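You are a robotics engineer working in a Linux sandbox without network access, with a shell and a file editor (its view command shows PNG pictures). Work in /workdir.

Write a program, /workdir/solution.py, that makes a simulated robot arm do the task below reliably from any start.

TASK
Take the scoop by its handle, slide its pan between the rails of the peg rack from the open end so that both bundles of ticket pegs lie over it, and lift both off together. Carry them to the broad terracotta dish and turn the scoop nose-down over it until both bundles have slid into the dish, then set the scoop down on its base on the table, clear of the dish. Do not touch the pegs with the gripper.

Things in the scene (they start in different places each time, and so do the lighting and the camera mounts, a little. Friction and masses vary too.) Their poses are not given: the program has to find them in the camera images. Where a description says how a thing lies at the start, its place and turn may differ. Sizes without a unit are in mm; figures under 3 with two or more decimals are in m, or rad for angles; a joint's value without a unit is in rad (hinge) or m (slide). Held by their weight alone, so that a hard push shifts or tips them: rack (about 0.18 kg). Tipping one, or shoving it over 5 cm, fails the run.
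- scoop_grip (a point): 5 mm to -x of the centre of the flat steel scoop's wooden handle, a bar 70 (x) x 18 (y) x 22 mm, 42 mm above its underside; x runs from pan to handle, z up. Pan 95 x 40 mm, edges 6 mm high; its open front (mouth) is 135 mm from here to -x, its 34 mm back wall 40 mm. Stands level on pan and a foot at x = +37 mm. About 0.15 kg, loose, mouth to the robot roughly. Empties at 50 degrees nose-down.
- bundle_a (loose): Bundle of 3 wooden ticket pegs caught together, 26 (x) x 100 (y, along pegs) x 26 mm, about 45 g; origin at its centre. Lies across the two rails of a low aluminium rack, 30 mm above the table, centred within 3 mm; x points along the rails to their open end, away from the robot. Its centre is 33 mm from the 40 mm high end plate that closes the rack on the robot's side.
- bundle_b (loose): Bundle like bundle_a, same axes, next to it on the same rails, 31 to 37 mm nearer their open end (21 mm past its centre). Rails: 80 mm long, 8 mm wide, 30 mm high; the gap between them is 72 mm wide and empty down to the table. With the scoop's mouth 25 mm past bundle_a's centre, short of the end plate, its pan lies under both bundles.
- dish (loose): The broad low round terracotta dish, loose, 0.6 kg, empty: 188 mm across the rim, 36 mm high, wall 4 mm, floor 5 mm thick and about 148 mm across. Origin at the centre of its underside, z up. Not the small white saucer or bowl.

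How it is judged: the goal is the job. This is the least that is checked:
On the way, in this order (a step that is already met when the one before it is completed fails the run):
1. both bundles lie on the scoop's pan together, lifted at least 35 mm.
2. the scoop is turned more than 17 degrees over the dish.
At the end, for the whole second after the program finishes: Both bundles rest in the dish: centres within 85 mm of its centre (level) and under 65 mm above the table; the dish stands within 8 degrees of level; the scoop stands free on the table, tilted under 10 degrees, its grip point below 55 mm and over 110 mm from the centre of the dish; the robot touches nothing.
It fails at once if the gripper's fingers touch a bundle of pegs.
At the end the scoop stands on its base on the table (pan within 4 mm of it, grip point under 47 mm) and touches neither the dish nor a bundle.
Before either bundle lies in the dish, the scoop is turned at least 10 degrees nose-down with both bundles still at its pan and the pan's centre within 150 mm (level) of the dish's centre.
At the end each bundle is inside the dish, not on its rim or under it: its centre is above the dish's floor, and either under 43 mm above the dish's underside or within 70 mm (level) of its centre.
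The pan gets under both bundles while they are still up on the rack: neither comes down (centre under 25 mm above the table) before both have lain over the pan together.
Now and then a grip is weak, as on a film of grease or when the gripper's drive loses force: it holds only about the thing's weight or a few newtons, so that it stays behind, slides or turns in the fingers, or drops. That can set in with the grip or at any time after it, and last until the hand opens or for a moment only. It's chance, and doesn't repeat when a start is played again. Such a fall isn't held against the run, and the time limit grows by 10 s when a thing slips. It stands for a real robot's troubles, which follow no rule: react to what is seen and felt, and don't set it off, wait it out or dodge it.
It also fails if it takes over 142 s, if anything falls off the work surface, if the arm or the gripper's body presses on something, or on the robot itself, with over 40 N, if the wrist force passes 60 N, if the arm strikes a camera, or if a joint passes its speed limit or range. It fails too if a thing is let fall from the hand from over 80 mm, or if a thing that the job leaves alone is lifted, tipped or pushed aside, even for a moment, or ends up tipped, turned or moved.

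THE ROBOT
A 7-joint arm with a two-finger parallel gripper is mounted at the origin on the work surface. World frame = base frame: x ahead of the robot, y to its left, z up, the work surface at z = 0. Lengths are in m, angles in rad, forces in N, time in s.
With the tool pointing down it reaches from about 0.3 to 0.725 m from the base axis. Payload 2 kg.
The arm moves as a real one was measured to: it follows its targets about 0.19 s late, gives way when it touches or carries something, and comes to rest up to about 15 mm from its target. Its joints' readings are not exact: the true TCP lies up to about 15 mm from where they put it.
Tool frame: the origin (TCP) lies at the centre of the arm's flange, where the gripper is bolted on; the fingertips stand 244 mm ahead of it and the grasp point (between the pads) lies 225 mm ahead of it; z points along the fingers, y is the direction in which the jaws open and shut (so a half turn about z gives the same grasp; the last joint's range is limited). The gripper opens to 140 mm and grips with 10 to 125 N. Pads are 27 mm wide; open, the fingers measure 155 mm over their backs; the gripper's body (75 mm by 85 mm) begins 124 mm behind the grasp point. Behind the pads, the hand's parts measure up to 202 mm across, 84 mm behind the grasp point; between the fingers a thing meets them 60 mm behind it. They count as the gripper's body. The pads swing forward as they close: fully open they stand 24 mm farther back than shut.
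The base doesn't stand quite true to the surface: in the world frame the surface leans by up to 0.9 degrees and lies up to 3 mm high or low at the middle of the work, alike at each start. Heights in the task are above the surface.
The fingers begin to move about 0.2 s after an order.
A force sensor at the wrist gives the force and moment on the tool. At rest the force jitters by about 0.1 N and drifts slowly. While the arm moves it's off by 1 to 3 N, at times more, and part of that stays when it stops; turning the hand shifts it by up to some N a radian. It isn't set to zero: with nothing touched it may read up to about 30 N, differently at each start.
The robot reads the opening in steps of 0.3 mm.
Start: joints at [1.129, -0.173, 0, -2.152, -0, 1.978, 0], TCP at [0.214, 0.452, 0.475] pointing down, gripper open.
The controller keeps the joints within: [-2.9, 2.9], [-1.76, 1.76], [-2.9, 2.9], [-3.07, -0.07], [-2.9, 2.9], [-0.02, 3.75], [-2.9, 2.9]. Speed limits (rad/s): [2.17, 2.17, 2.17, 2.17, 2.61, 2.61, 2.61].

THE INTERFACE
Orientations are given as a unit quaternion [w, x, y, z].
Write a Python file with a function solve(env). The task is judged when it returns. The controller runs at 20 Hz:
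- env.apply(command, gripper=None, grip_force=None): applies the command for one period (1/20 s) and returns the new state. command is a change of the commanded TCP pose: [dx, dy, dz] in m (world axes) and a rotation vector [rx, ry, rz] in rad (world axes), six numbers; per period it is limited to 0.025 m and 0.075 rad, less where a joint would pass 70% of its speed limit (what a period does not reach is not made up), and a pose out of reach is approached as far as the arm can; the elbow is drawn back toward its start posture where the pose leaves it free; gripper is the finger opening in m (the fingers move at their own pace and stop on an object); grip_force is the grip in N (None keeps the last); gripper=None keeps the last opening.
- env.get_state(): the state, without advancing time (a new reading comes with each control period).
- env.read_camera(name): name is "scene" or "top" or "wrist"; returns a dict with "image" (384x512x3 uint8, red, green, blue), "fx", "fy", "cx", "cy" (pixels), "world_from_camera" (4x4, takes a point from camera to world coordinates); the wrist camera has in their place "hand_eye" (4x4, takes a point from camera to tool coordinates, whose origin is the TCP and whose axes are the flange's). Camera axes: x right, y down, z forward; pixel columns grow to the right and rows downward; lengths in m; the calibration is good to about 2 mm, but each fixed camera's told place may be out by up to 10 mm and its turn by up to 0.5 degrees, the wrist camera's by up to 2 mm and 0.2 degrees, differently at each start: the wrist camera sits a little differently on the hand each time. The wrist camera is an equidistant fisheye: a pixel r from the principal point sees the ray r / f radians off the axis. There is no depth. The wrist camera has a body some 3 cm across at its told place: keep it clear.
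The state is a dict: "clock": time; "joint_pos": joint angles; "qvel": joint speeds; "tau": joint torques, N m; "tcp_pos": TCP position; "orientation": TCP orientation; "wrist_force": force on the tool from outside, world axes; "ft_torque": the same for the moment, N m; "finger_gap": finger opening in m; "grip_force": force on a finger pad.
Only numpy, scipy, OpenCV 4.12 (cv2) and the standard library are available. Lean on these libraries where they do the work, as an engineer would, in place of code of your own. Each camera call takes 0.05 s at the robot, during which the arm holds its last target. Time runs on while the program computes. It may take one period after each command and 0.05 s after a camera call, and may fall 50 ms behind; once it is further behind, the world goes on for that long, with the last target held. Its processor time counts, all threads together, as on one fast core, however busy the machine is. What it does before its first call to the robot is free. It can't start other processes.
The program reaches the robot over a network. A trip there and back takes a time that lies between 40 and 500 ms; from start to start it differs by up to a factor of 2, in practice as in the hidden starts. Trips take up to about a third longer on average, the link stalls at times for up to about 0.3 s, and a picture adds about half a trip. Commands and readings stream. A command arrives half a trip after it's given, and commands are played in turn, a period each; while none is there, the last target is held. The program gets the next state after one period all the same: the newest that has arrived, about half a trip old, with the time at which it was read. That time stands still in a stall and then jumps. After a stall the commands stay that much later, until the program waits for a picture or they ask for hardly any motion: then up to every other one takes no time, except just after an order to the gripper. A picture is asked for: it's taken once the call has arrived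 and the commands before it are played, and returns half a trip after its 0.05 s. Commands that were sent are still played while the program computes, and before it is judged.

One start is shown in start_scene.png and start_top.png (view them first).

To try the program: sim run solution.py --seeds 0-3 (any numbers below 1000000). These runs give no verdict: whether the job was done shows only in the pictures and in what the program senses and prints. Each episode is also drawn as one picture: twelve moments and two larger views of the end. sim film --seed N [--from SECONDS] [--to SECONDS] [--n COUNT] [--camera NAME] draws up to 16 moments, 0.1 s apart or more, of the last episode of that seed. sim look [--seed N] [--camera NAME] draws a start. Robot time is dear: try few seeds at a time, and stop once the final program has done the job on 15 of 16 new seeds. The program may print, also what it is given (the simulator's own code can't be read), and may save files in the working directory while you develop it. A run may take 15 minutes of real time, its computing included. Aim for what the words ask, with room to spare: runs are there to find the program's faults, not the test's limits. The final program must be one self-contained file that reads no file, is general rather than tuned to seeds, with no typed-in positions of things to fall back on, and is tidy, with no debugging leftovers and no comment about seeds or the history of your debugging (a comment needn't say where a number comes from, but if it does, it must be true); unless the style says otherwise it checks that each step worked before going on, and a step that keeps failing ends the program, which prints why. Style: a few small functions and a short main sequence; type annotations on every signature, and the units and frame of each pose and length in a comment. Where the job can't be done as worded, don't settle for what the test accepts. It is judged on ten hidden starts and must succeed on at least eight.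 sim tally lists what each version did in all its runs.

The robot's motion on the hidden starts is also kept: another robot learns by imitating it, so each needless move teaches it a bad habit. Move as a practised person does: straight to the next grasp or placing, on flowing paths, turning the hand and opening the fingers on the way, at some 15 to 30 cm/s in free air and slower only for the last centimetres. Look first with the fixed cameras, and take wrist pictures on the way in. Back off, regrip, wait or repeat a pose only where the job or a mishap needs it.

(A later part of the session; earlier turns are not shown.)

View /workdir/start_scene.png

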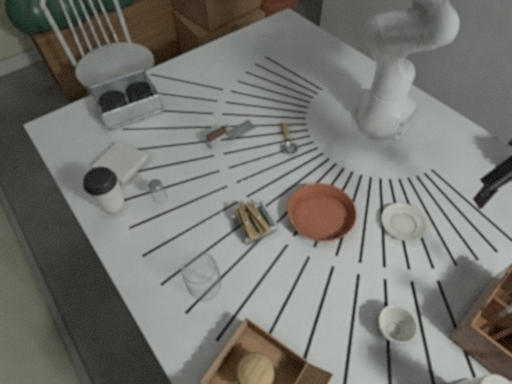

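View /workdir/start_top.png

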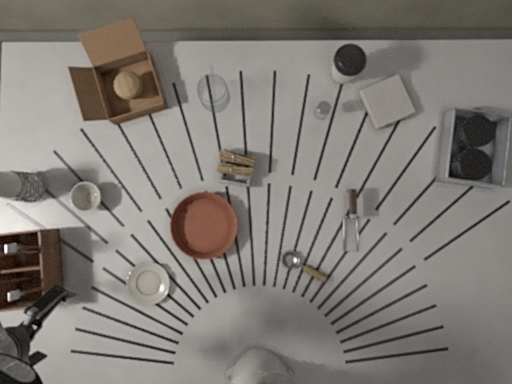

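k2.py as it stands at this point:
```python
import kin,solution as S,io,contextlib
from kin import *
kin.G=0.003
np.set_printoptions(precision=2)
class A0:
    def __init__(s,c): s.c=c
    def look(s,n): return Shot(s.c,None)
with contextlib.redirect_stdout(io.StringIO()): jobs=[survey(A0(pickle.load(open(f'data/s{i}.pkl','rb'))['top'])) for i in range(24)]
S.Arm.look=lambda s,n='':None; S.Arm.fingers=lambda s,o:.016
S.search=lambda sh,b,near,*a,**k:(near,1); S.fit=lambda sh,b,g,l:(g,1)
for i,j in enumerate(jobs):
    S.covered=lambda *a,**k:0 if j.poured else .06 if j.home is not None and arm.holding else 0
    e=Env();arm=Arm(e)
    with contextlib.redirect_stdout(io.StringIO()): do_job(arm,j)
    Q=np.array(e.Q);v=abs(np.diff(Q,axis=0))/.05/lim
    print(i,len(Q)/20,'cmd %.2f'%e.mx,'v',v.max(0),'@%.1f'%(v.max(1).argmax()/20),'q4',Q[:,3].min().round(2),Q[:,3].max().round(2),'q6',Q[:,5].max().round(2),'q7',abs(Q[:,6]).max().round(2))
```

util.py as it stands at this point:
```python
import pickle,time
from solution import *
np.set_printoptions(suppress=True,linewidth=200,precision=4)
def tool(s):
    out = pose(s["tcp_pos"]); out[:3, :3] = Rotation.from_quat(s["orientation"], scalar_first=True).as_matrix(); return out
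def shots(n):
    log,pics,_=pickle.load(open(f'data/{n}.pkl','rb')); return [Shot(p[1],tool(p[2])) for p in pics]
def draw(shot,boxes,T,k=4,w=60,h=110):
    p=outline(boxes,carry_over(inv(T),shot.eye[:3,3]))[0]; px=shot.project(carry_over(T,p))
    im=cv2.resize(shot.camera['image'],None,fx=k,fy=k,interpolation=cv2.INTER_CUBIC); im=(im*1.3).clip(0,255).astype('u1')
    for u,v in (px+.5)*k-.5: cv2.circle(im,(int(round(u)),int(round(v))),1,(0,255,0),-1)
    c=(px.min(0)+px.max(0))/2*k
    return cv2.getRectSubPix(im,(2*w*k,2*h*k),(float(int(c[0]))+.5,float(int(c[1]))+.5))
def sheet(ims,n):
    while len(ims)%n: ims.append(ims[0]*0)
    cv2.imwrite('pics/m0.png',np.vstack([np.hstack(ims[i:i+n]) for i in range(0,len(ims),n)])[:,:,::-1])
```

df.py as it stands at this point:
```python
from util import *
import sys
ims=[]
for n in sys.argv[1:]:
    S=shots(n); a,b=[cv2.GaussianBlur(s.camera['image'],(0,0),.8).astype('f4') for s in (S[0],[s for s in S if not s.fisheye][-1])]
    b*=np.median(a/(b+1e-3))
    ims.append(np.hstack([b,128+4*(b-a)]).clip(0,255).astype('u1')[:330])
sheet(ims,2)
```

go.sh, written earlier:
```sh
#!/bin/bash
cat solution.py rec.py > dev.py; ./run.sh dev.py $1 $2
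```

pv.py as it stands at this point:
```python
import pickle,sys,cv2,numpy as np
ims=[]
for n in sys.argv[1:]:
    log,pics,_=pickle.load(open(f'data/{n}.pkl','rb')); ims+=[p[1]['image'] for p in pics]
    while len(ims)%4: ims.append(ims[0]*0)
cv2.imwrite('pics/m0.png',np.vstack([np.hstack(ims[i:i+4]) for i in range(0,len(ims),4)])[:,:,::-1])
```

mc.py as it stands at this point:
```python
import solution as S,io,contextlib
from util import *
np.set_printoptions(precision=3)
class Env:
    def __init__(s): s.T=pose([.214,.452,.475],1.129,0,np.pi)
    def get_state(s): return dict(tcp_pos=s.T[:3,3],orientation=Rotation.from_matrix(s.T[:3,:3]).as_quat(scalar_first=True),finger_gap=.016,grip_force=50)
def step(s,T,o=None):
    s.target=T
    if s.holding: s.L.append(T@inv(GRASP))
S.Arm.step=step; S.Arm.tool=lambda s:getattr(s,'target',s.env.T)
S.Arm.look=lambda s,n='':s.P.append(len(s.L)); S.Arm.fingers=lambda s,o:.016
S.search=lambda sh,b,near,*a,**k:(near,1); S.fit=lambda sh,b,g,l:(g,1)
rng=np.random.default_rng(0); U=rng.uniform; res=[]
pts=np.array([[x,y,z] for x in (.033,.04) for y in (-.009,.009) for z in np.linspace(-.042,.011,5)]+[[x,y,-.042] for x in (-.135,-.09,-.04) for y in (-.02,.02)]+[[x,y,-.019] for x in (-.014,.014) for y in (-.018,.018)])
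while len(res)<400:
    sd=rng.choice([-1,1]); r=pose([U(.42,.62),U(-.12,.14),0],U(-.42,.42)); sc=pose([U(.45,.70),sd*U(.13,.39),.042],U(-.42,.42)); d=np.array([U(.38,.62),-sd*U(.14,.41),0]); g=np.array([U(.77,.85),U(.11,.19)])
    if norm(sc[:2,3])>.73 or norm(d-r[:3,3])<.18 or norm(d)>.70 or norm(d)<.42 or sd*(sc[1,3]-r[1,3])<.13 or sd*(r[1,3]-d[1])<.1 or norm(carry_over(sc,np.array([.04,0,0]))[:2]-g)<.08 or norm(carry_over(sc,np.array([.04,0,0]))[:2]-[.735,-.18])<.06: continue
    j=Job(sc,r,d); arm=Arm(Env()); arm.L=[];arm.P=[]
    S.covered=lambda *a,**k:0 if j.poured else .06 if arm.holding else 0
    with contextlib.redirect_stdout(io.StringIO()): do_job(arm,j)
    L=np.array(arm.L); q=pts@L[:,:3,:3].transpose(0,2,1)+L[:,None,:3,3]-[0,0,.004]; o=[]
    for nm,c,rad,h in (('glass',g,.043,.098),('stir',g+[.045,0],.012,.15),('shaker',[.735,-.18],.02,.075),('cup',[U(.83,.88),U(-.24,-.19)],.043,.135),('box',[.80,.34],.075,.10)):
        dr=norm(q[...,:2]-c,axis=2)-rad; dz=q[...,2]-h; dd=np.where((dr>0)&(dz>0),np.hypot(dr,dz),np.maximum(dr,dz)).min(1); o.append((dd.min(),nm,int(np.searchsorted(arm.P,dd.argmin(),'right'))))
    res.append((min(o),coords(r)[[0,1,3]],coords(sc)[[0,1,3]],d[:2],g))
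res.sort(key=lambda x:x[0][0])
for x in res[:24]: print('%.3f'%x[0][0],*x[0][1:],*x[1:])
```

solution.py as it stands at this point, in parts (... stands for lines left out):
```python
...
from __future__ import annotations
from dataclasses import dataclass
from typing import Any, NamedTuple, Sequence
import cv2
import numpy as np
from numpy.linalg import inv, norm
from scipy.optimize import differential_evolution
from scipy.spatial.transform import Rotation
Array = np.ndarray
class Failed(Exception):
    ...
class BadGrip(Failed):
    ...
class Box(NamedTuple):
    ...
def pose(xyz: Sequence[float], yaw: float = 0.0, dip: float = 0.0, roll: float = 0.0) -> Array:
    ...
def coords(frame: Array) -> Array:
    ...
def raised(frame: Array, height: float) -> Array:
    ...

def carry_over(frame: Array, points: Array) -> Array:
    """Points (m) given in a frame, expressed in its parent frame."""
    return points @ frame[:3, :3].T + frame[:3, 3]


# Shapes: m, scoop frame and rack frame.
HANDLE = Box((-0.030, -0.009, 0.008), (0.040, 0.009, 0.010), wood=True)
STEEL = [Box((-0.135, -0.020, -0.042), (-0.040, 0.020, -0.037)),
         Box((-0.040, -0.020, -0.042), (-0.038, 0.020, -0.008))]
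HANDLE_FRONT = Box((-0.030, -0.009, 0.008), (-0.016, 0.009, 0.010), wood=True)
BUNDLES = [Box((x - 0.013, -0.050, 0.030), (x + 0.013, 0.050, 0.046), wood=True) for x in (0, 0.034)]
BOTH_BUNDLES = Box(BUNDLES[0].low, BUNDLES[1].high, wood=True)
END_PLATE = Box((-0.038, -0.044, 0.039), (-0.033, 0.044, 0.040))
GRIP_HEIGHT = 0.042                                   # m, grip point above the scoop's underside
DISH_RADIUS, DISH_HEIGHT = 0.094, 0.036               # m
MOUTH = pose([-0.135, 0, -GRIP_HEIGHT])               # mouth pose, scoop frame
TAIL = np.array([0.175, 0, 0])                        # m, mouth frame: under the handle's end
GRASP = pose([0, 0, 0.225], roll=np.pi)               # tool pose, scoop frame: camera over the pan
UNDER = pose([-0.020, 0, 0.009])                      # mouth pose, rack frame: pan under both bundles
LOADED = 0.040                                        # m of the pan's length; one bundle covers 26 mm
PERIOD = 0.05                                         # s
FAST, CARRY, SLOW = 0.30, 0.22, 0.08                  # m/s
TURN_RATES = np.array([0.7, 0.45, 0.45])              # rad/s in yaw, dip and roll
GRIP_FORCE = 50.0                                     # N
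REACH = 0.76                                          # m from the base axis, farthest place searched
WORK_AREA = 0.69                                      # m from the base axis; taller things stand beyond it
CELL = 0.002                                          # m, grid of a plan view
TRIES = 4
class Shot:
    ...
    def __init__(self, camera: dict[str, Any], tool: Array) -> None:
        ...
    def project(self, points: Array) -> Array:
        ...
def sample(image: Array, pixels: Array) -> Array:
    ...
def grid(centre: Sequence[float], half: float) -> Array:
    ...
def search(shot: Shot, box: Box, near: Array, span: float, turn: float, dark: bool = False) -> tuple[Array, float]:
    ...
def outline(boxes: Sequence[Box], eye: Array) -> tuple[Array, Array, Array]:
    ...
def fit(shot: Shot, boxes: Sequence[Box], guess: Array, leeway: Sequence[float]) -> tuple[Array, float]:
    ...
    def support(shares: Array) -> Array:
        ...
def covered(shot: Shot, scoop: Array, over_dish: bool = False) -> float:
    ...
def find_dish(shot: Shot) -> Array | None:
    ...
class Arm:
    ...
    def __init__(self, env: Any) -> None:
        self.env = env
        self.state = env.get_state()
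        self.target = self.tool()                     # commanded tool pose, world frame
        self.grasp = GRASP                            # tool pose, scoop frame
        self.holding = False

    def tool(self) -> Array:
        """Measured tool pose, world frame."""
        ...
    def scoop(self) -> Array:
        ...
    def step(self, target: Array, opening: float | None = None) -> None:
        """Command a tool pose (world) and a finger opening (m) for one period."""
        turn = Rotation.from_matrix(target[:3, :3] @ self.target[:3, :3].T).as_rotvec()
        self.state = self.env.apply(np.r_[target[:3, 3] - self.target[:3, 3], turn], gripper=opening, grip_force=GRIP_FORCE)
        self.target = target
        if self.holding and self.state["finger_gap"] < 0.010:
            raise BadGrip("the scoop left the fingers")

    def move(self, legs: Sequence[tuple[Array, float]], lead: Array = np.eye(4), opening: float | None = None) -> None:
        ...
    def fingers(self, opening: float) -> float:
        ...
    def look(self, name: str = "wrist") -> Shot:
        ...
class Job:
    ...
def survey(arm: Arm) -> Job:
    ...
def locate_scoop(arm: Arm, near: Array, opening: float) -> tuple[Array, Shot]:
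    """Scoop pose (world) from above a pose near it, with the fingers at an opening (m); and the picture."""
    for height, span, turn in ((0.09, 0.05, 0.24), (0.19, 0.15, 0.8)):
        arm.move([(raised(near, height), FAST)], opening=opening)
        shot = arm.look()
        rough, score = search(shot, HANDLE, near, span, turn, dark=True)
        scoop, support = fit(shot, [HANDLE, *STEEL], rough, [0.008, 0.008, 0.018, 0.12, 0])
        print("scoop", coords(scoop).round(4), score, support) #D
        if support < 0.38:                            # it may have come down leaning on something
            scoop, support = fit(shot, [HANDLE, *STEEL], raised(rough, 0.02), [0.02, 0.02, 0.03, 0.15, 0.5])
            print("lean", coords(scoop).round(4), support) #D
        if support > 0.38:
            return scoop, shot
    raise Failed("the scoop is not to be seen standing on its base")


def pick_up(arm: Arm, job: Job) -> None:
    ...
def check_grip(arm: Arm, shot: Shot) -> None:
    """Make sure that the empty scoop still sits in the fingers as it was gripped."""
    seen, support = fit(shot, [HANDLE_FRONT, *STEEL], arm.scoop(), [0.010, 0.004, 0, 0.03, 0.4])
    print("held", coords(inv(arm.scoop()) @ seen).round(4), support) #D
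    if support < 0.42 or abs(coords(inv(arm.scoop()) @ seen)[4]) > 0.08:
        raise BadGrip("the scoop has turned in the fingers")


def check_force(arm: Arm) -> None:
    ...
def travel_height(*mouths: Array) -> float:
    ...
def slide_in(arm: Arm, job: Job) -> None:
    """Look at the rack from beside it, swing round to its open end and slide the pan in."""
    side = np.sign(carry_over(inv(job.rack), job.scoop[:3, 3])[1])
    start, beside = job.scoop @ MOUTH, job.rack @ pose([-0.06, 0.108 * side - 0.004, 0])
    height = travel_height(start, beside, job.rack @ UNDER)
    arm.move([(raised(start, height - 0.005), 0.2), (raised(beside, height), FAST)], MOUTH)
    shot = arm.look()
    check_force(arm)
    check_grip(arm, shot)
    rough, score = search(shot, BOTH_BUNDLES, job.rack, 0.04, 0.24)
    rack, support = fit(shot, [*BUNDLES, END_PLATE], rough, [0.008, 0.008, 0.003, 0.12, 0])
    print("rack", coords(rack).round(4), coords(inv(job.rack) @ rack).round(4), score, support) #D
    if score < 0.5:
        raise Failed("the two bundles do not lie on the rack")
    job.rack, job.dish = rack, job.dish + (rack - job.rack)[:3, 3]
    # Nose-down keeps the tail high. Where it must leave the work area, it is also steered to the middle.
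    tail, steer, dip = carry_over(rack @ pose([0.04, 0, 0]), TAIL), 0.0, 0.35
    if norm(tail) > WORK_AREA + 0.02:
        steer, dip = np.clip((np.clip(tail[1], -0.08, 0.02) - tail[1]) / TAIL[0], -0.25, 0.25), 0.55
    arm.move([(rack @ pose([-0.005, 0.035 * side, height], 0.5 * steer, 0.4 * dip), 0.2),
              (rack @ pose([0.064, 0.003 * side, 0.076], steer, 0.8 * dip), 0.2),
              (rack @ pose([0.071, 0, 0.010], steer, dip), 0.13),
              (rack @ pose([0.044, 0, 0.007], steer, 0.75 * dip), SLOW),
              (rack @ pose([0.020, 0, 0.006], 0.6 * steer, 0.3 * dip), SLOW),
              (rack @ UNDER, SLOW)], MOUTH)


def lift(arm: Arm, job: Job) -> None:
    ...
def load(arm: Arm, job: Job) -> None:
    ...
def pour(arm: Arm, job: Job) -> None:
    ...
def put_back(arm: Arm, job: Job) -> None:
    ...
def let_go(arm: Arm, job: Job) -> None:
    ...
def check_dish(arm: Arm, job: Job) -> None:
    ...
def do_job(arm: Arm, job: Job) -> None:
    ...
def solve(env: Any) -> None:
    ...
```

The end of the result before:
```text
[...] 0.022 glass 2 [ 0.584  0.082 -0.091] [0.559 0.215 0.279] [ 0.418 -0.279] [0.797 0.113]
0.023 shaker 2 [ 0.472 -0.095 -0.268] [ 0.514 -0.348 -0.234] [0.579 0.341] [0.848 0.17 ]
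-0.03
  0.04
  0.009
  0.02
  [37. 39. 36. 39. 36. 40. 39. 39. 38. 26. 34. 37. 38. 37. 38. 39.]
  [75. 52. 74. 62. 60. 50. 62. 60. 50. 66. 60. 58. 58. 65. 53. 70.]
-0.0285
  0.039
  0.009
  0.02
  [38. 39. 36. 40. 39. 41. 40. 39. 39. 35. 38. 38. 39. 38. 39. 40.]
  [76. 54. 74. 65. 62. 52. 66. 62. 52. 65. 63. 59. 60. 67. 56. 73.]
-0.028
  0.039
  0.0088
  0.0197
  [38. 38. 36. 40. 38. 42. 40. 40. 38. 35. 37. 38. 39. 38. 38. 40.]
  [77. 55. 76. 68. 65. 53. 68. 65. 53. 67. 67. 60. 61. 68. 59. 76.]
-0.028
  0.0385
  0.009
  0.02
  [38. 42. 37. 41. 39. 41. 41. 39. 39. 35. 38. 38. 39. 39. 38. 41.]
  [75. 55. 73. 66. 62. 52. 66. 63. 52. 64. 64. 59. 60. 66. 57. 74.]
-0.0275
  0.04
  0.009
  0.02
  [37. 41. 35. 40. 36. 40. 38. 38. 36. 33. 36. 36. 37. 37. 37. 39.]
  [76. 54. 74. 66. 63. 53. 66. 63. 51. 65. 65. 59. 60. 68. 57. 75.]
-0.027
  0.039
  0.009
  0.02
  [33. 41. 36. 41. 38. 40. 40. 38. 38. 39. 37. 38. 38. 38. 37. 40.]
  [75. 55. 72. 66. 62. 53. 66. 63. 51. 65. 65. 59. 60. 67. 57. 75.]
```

```bash
cd /workdir; python3 - <<'E'
s=open('solution.py').read()
s=s.replace("Box((-0.030, -0.009, 0.008), (0.040, 0.009, 0.010), wood=True)","Box((-0.028, -0.0088, 0.008), (0.039, 0.0088, 0.010), wood=True)      # its top, inside the bevel")
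s=s.replace("Box((-0.030, -0.009, 0.008), (-0.016, 0.009, 0.010), wood=True)","Box((-0.028, -0.0088, 0.008), (-0.014, 0.0088, 0.010), wood=True)")
s=s.replace("-0.020, -0.042), (-0.040, 0.020","-0.0197, -0.042), (-0.040, 0.0197").replace("-0.020, -0.042), (-0.038, 0.020","-0.0197, -0.042), (-0.038, 0.0197")
s=s.replace("rough, [0.008, 0.008, 0.018, 0.12, 0]","rough, [0.008, 0.008, 0.014, 0.12, 0]").replace("[4]) > 0.08:","[4]) > 0.14:")
s=s.replace("-0.25, 0.25), 0.55","-0.35, 0.35), 0.6")
s=s.replace("pose([0.044, 0, 0.007], steer, 0.75 * dip)","pose([0.044, -0.008 * steer, 0.007], steer, 0.72 * dip)").replace("pose([0.020, 0, 0.006], 0.6 * steer, 0.3 * dip)","pose([0.020, -0.014 * steer, 0.006], 0.65 * steer, 0.28 * dip)")
open('solution.py','w').write(s)
E
python3 mc.py | head -16; python3 k2.py
```

```text
-0.017 glass 2 [0.587 0.059 0.405] [0.639 0.284 0.033] [ 0.382 -0.352] [0.801 0.119]
-0.017 glass 2 [ 0.607  0.121 -0.16 ] [0.627 0.337 0.189] [ 0.618 -0.176] [0.789 0.112]
-0.010 glass 2 [0.595 0.044 0.386] [ 0.552 -0.184  0.142] [0.558 0.316] [0.79  0.124]
-0.010 shaker 2 [ 0.608 -0.111 -0.356] [ 0.639 -0.243 -0.296] [0.576 0.172] [0.807 0.128]
-0.003 glass 2 [0.558 0.13  0.133] [ 0.509  0.27  -0.318] [ 0.552 -0.322] [0.806 0.111]
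0.001 glass 2 [0.59  0.093 0.09 ] [ 0.545  0.335 -0.293] [ 0.476 -0.254] [0.783 0.142]
0.002 glass 2 [0.594 0.12  0.333] [ 0.504  0.263 -0.052] [ 0.524 -0.241] [0.848 0.145]
0.002 glass 2 [0.552 0.117 0.263] [ 0.471 -0.355  0.245] [0.493 0.29 ] [0.805 0.114]
0.006 glass 2 [0.591 0.072 0.379] [ 0.66  -0.3    0.028] [0.406 0.257] [0.847 0.114]
0.008 glass 2 [0.61  0.03  0.299] [ 0.463  0.173 -0.215] [ 0.403 -0.408] [0.803 0.118]
0.008 glass 2 [0.611 0.1   0.198] [ 0.457  0.255 -0.226] [ 0.471 -0.29 ] [0.828 0.157]
0.008 glass 2 [0.608 0.081 0.407] [ 0.633 -0.279  0.084] [0.485 0.325] [0.831 0.173]
0.009 glass 2 [0.597 0.094 0.224] [0.541 0.335 0.096] [ 0.609 -0.179] [0.834 0.145]
0.009 glass 2 [0.546 0.132 0.257] [ 0.452 -0.269  0.009] [0.401 0.363] [0.804 0.166]
0.012 shaker 3 [ 0.603 -0.087 -0.358] [ 0.468 -0.356  0.113] [0.499 0.184] [0.824 0.135]
0.013 shaker 2 [ 0.541 -0.116 -0.281] [ 0.585 -0.289 -0.351] [0.533 0.367] [0.793 0.152]
0 21.7 cmd 0.63 v [0.2  0.27 0.29 0.34 0.27 0.27 0.56] @17.1 q4 -2.52 -1.6 q6 3.09 q7 2.17
1 22.7 cmd 0.73 v [0.76 0.79 0.5  0.34 0.99 0.26 0.97] @19.1 q4 -2.55 -1.57 q6 3.02 q7 2.08
2 21.0 cmd 0.66 v [0.16 0.28 0.25 0.4  0.36 0.32 0.64] @16.6 q4 -2.43 -1.58 q6 3.07 q7 2.15
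3 23.6 cmd 0.69 v [0.34 0.44 0.43 0.43 0.54 0.31 0.54] @8.8 q4 -2.52 -1.52 q6 3.09 q7 1.93
4 22.95 cmd 0.66 v [0.38 0.45 0.19 0.58 0.35 0.32 0.6 ] @19.0 q4 -2.51 -1.24 q6 2.76 q7 1.96
5 22.05 cmd 0.71 v [0.23 0.29 0.25 0.38 0.4  0.35 0.6 ] @17.8 q4 -2.32 -1.49 q6 2.97 q7 2.2
6 20.5 cmd 0.76 v [0.22 0.29 0.2  0.36 0.25 0.31 0.52] @16.1 q4 -2.37 -1.58 q6 2.78 q7 2.2
7 22.1 cmd 0.60 v [0.3  0.67 0.37 0.34 0.65 0.31 0.5 ] @2.9 q4 -2.72 -1.65 q6 2.73 q7 2.15
8 21.75 cmd 0.73 v [0.29 0.58 0.33 0.33 0.52 0.24 0.47] @2.8 q4 -2.69 -1.76 q6 2.78 q7 2.16
9 20.5 cmd 0.58 v [0.32 0.26 0.38 0.28 0.44 0.23 0.42] @7.0 q4 -2.72 -1.85 q6 3.04 q7 2.16
10 21.45 cmd 0.62 v [0.36 0.52 0.42 0.39 0.44 0.22 0.43] @2.7 q4 -2.64 -1.77 q6 2.79 q7 2.2
11 22.1 cmd 0.68 v [0.38 0.51 0.41 0.48 0.46 0.28 0.55] @17.7 q4 -2.59 -1.53 q6 2.96 q7 2.22
12 20.6 cmd 0.70 v [0.18 0.33 0.46 0.39 0.3  0.27 0.56] @16.2 q4 -2.73 -1.79 q6 3.11 q7 2.12
13 20.95 cmd 0.59 v [0.22 0.28 0.29 0.42 0.47 0.3  0.68] @16.4 q4 -2.49 -1.23 q6 2.95 q7 2.14
14 23.05 cmd 0.63 v [0.19 0.44 0.27 0.5  0.24 0.3  0.43] @17.9 q4 -2.57 -1.35 q6 2.98 q7 1.93
15 20.15 cmd 0.60 v [0.3  0.28 0.38 0.28 0.38 0.21 0.51] @15.8 q4 -2.69 -2.0 q6 2.8 q7 2.2
16 21.2 cmd 0.73 v [0.17 0.3  0.23 0.45 0.4  0.27 0.44] @17.8 q4 -2.34 -1.43 q6 2.93 q7 2.17
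17 22.75 cmd 0.64 v [0.28 0.46 0.34 0.37 0.36 0.3  0.38] @2.6 q4 -2.59 -1.51 q6 2.95 q7 1.98
18 20.05 cmd 0.66 v [2.26 1.27 1.85 0.46 1.53 0.34 1.32] @16.6 q4 -2.56 -1.81 q6 2.73 q7 2.22
19 22.95 cmd 0.60 v [1.09 1.41 0.86 0.42 1.66 0.41 1.37] @19.1 q4 -2.5 -1.55 q6 3.06 q7 2.14
20 21.8 cmd 0.72 v [0.19 0.26 0.25 0.33 0.34 0.25 0.42] @17.1 q4 -2.53 -1.54 q6 2.88 q7 2.19
21 20.5 cmd 0.54 v [0.15 0.22 0.34 0.31 0.41 0.32 0.62] @16.1 q4 -2.57 -1.61 q6 3.06 q7 2.15
22 22.2 cmd 0.62 v [0.58 0.41 0.71 0.5  0.41 0.29 0.46] @18.3 q4 -2.58 -1.41 q6 2.74 q7 2.19
23 21.05 cmd 0.59 v [0.31 0.26 0.37 0.34 0.42 0.24 0.7 ] @16.6 q4 -2.56 -1.78 q6 3.0 q7 2.15
```

```bash
cd /workdir; cat > fs.py <<'E'
from util import *
import sys
for n in sys.argv[1:]:
    log=pickle.load(open(f'data/{n}.pkl','rb'))[0]; F=np.array([l[2]['wrist_force'] for l in log]); g=np.array([[l[2]['grip_force'],l[2]['finger_gap']] for l in log])
    k=(g[:,1]<.0185); k=k&np.roll(k,4)&np.roll(k,-4)
    print(n,'dF %.1f'%norm(F-F[0],axis=1).max(),'min grip %.0f'%g[k,0].min(),end=' | ')
E
python3 fs.py b{0..3} c{13,14,18,20} n10{0..7} j3 i20; python3 - <<'E'
s=open('solution.py').read()
s=s.replace('''        self.holding = False

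''','''        self.holding = False
        self.idle_force = self.state["wrist_force"]   # N, world axes: the sensor's reading with nothing touched

''',1)
s=s.replace('''        if self.holding and self.state["finger_gap"]''','''        if norm(self.state["wrist_force"] - self.idle_force) > 25:
            raise Failed("the hand presses on something")
        if self.holding and self.state["finger_gap"]''')
open('solution.py','w').write(s)
E
sed -i 's/finger_gap=.016,/finger_gap=.016,wrist_force=np.zeros(3),/' kin.py mc.py
./go.sh 101,102,104,108,109,110,111,112 n | grep -v '\[wrist\|\[top\|survey\|workdir\|printed\|grasp'; python3 df.py n1{01,02,04,08,09,10,11,12}; python3 fs.py n1{01,02,04,08,09,10,11,12}
```

View /workdir/pics/m0.png

```text
b0 dF 6.0 min grip 70 | b1 dF 11.4 min grip 70 | b2 dF 4.9 min grip 70 | b3 dF 5.9 min grip 70 | c13 dF 13.0 min grip 49 | c14 dF 5.2 min grip 49 | c18 dF 6.1 min grip 49 | c20 dF 9.6 min grip 50 | n100 dF 5.7 min grip 50 | n101 dF 11.9 min grip 49 | n102 dF 12.3 min grip 48 | n103 dF 11.7 min grip 50 | n104 dF 30.0 min grip 50 | n105 dF 5.5 min grip 50 | n106 dF 4.5 min grip 50 | n107 dF 4.3 min grip 50 | j3 dF 8.2 min grip 0 | i20 dF 9.6 min grip 4 | seed 101: ran (36.3 s, 0.58 s of it while the program computed)
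  peaks (forces smoothed over 0.04 s; joint_speed as a share of its limit): {'wrist_N': 4.53, 'joint_speed': 0.67}
    scoop [ 0.5825 -0.3026  0.0397  0.1823 -0.      0.    ] 0.9213554263114929 0.6529906988143921
    held [-0.0021 -0.0011 -0.      0.0201 -0.0088 -0.    ] 0.5709202885627747
    rack [ 0.5896 -0.085  -0.0012 -0.0411 -0.      0.    ] [ 0.0031 -0.0002  0.0011  0.0389 -0.      0.    ] 0.8803573250770569 0.5217350125312805
    in [-0.0193 -0.0012  0.0047  0.0158  0.0173  0.0181] [ 0.0002  0.0037  0.     -0.0049 -0.      0.    ] 0.44555771350860596 0.062
    up 0.054
    poured 0.0
    held [-0.0018 -0.0008  0.      0.0104 -0.003   0.    ] 0.5626316666603088
    scoop [ 0.5813 -0.2997  0.0355  0.2016 -0.      0.    ] 0.9700874090194702 0.6635829210281372
    dish [0.542 0.234 0.   ] 0.00698
    Done: the bundles are in the dish and the scoop stands on the table.
seed 102: ran (35.66 s, 0.64 s of it while the program computed)
  peaks (forces smoothed over 0.04 s; joint_speed as a share of its limit): {'wrist_N': 3.92, 'joint_speed': 0.67}
    scoop [ 0.5548 -0.3487  0.0369  0.1697 -0.      0.    ] 0.9156898856163025 0.6687424778938293
    held [-0.0019 -0.0013  0.      0.0118 -0.021   0.    ] 0.6045480966567993
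    rack [ 0.4575 -0.0038 -0.0031 -0.0698 -0.      0.    ] [ 0.0024  0.0052  0.002   0.0102 -0.      0.    ] 0.7910422086715698 0.5409402847290039
    in [-0.0187 -0.0072  0.0042 -0.0041  0.0176 -0.0093] [ 0.0015  0.0033  0.      0.0083 -0.      0.    ] 0.5044289231300354 0.06
    up 0.052000000000000005
    poured 0.0
    held [-0.0018 -0.0009  0.      0.0082 -0.0146 -0.    ] 0.6217594742774963
    scoop [ 0.5533 -0.3467  0.034   0.1828 -0.      0.    ] 0.9610949754714966 0.6811123490333557
    dish [0.44  0.204 0.   ] 0.00788
    Done: the bundles are in the dish and the scoop stands on the table.
seed 104: ran (33.02 s, 0.62 s of it while the program computed)
  peaks (forces smoothed over 0.04 s; joint_speed as a share of its limit): {'wrist_N': 3.34, 'joint_speed': 0.63}
    scoop [ 0.5397  0.3083  0.0393  0.0941 -0.      0.    ] 0.7880933880805969 0.6250408887863159
    held [-0.0022 -0.0006  0.     -0.0078  0.0013 -0.    ] 0.617732584476471
    rack [ 0.5931  0.0748 -0.0026 -0.0909 -0.      0.    ] [ 0.002  -0.0073  0.     -0.0109 -0.      0.    ] 0.9240028858184814 0.5479080677032471
    in [-0.0163 -0.0049  0.0047 -0.019   0.0193 -0.0183] [-0.0023  0.0008  0.      0.0137 -0.      0.    ] 0.44089609384536743 0.066
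    up 0.056
    poured 0.0
    held [-0.0021 -0.0008  0.      0.0005  0.0044 -0.    ] 0.6283169984817505
    scoop [ 0.5386  0.3022  0.0372  0.0976 -0.      0.    ] 0.7756466269493103 0.6109501719474792
    dish [ 0.522 -0.16   0.   ] 0.008728
    Done: the bundles are in the dish and the scoop stands on the table.
seed 108: ran (34.83 s, 0.68 s of it while the program computed)
  peaks (forces smoothed over 0.04 s; joint_speed as a share of its limit): {'wrist_N': 4.0, 'joint_speed': 0.53}
    scoop [ 0.5214  0.2074  0.0372 -0.063  -0.      0.    ] 0.8573886156082153 0.6046923995018005
    held [-0.0013 -0.0007  0.     -0.0075 -0.0059 -0.    ] 0.5868106484413147
    rack [ 0.511  -0.0437 -0.0043 -0.0431 -0.      0.    ] [-0.0021 -0.0032  0.0006  0.0369 -0.      0.    ] 0.8975542187690735 0.6260043978691101
    in [-0.0172  0.0038  0.0042  0.0044  0.0174  0.0091] [-0.0017 -0.0025  0.      0.0059 -0.      0.    ] 0.5147323608398438 0.058
    up 0.054
    poured 0.0
    held [-0.0013 -0.0004 -0.      0.0034 -0.0038  0.    ] 0.6181350946426392
    scoop [ 0.5194  0.2027  0.0352 -0.0559 -0.      0.    ] 0.8585518002510071 0.5717900991439819
    dish [ 0.458 -0.338  0.   ] 0.008536
    Done: the bundles are in the dish and the scoop stands on the table.
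seed 109: ran (33.31 s, 0.63 s of it while the program computed)
  peaks (forces smoothed over 0.04 s; joint_speed as a share of its limit): {'wrist_N': 4.36, 'joint_speed': 0.5}
    scoop [ 0.6343  0.2339  0.0396  0.0708 -0.      0.    ] 0.7927013039588928 0.6495591998100281
    held [-0.0015  0.001   0.      0.0008  0.0591  0.    ] 0.6218311190605164
    rack [ 0.5516 -0.0167 -0.0025 -0.2536 -0.      0.    ] [-0.0016 -0.0051 -0.0001 -0.0136 -0.      0.    ] 0.9219452142715454 0.5936967134475708
    in [-0.0166 -0.0047  0.0066 -0.011   0.0216 -0.0183] [-0.0011  0.0003  0.      0.0067 -0.      0.    ] 0.6059448719024658 0.056
    up 0.05
    poured 0.0
    held [-0.0015  0.0009 -0.     -0.001   0.062  -0.    ] 0.6527608036994934
    scoop [ 0.6336  0.2283  0.0367  0.0786 -0.      0.    ] 0.8672031760215759 0.614241898059845
    dish [ 0.442 -0.382  0.   ] 0.007824
    Done: the bundles are in the dish and the scoop stands on the table.
seed 110: ran (35.69 s, 0.57 s of it while the program computed)
  peaks (forces smoothed over 0.04 s; joint_speed as a share of its limit): {'wrist_N': 4.32, 'joint_speed': 0.57}
    scoop [ 0.4508 -0.1886  0.0415  0.0918 -0.      0.    ] 0.9054563045501709 0.6961348056793213
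    held [ 0.0005 -0.0009  0.     -0.0002 -0.004   0.    ] 0.6159965991973877
    rack [ 0.6155 -0.0497 -0.0014 -0.1538 -0.      0.    ] [ 0.0046  0.0017 -0.0008  0.0062 -0.      0.    ] 0.922020673751831 0.4556765854358673
    in [-0.0184 -0.0078  0.0043  0.0045  0.0157 -0.023 ] [-0.001   0.0031  0.     -0.0099 -0.      0.    ] 0.4139796495437622 0.064
    up 0.058
    poured 0.0
    held [ 0.0004 -0.0007  0.      0.0085 -0.006   0.    ] 0.5733969807624817
    scoop [ 0.4469 -0.191   0.0413  0.096  -0.      0.    ] 0.894169807434082 0.6788219213485718
    dish [0.458 0.244 0.   ] 0.00684
    Done: the bundles are in the dish and the scoop stands on the table.
seed 111: ran (35.56 s, 0.65 s of it while the program computed)
  peaks (forces smoothed over 0.04 s; joint_speed as a share of its limit): {'wrist_N': 3.58, 'joint_speed': 0.45}
    scoop [ 0.6458  0.2172  0.0366 -0.0114 -0.      0.    ] 0.7727696299552917 0.6102557182312012
    held [-0.0008 -0.0007  0.      0.0015 -0.0094  0.    ] 0.6277257800102234
    rack [ 0.445   0.0548 -0.0054  0.1838 -0.      0.    ] [-0.0019 -0.0062  0.0001  0.0238 -0.      0.    ] 0.9237326979637146 0.5595623850822449
    in [-0.014   0.0008  0.0039 -0.0155  0.0171  0.0086] [-0.0035  0.0016  0.      0.0161 -0.      0.    ] 0.45403406023979187 0.062
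    up 0.056
    poured 0.0
    held [-0.001  -0.0004 -0.      0.0042 -0.0085 -0.    ] 0.6306205987930298
    scoop [ 0.6446  0.2114  0.0342 -0.0103 -0.      0.    ] 0.7640213966369629 0.6140643954277039
    dish [ 0.39  -0.382  0.   ] 0.008124
    Done: the bundles are in the dish and the scoop stands on the table.
seed 112: ran (30.98 s, 0.65 s of it while the program computed)
  peaks (forces smoothed over 0.04 s; joint_speed as a share of its limit): {'wrist_N': 4.31, 'joint_speed': 0.6}
    scoop [ 0.5451  0.1748  0.0381 -0.0914 -0.      0.    ] 0.9680988192558289 0.7384249567985535
    held [-0.0015  0.0004 -0.     -0.004   0.0112  0.    ] 0.6690635085105896
    rack [ 0.4642  0.0685 -0.0036 -0.0772 -0.      0.    ] [ 0.0013 -0.0023  0.0004  0.0028 -0.      0.    ] 0.9237644672393799 0.5570014119148254
    in [-0.0141 -0.0035  0.0039 -0.0017  0.0196 -0.0146] [-0.0029 -0.0001  0.     -0.0025 -0.      0.    ] 0.4830945134162903 0.066
    up 0.06
    poured 0.004
    held [-0.0015  0.0002  0.     -0.0092  0.0123  0.    ] 0.6900562644004822
    scoop [ 0.5428  0.171   0.0388 -0.0833 -0.      0.    ] 0.9820200800895691 0.7142772674560547
    dish [ 0.484 -0.342  0.   ] 0.008792
    Done: the bundles are in the dish and the scoop stands on the table.
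8 run
n101 dF 5.0 min grip 50 | n102 dF 5.3 min grip 50 | n104 dF 8.0 min grip 50 | n108 dF 5.6 min grip 50 | n109 dF 9.6 min grip 29 | n110 dF 8.8 min grip 49 | n111 dF 6.7 min grip 50 | n112 dF 4.7 min grip 50 |
```

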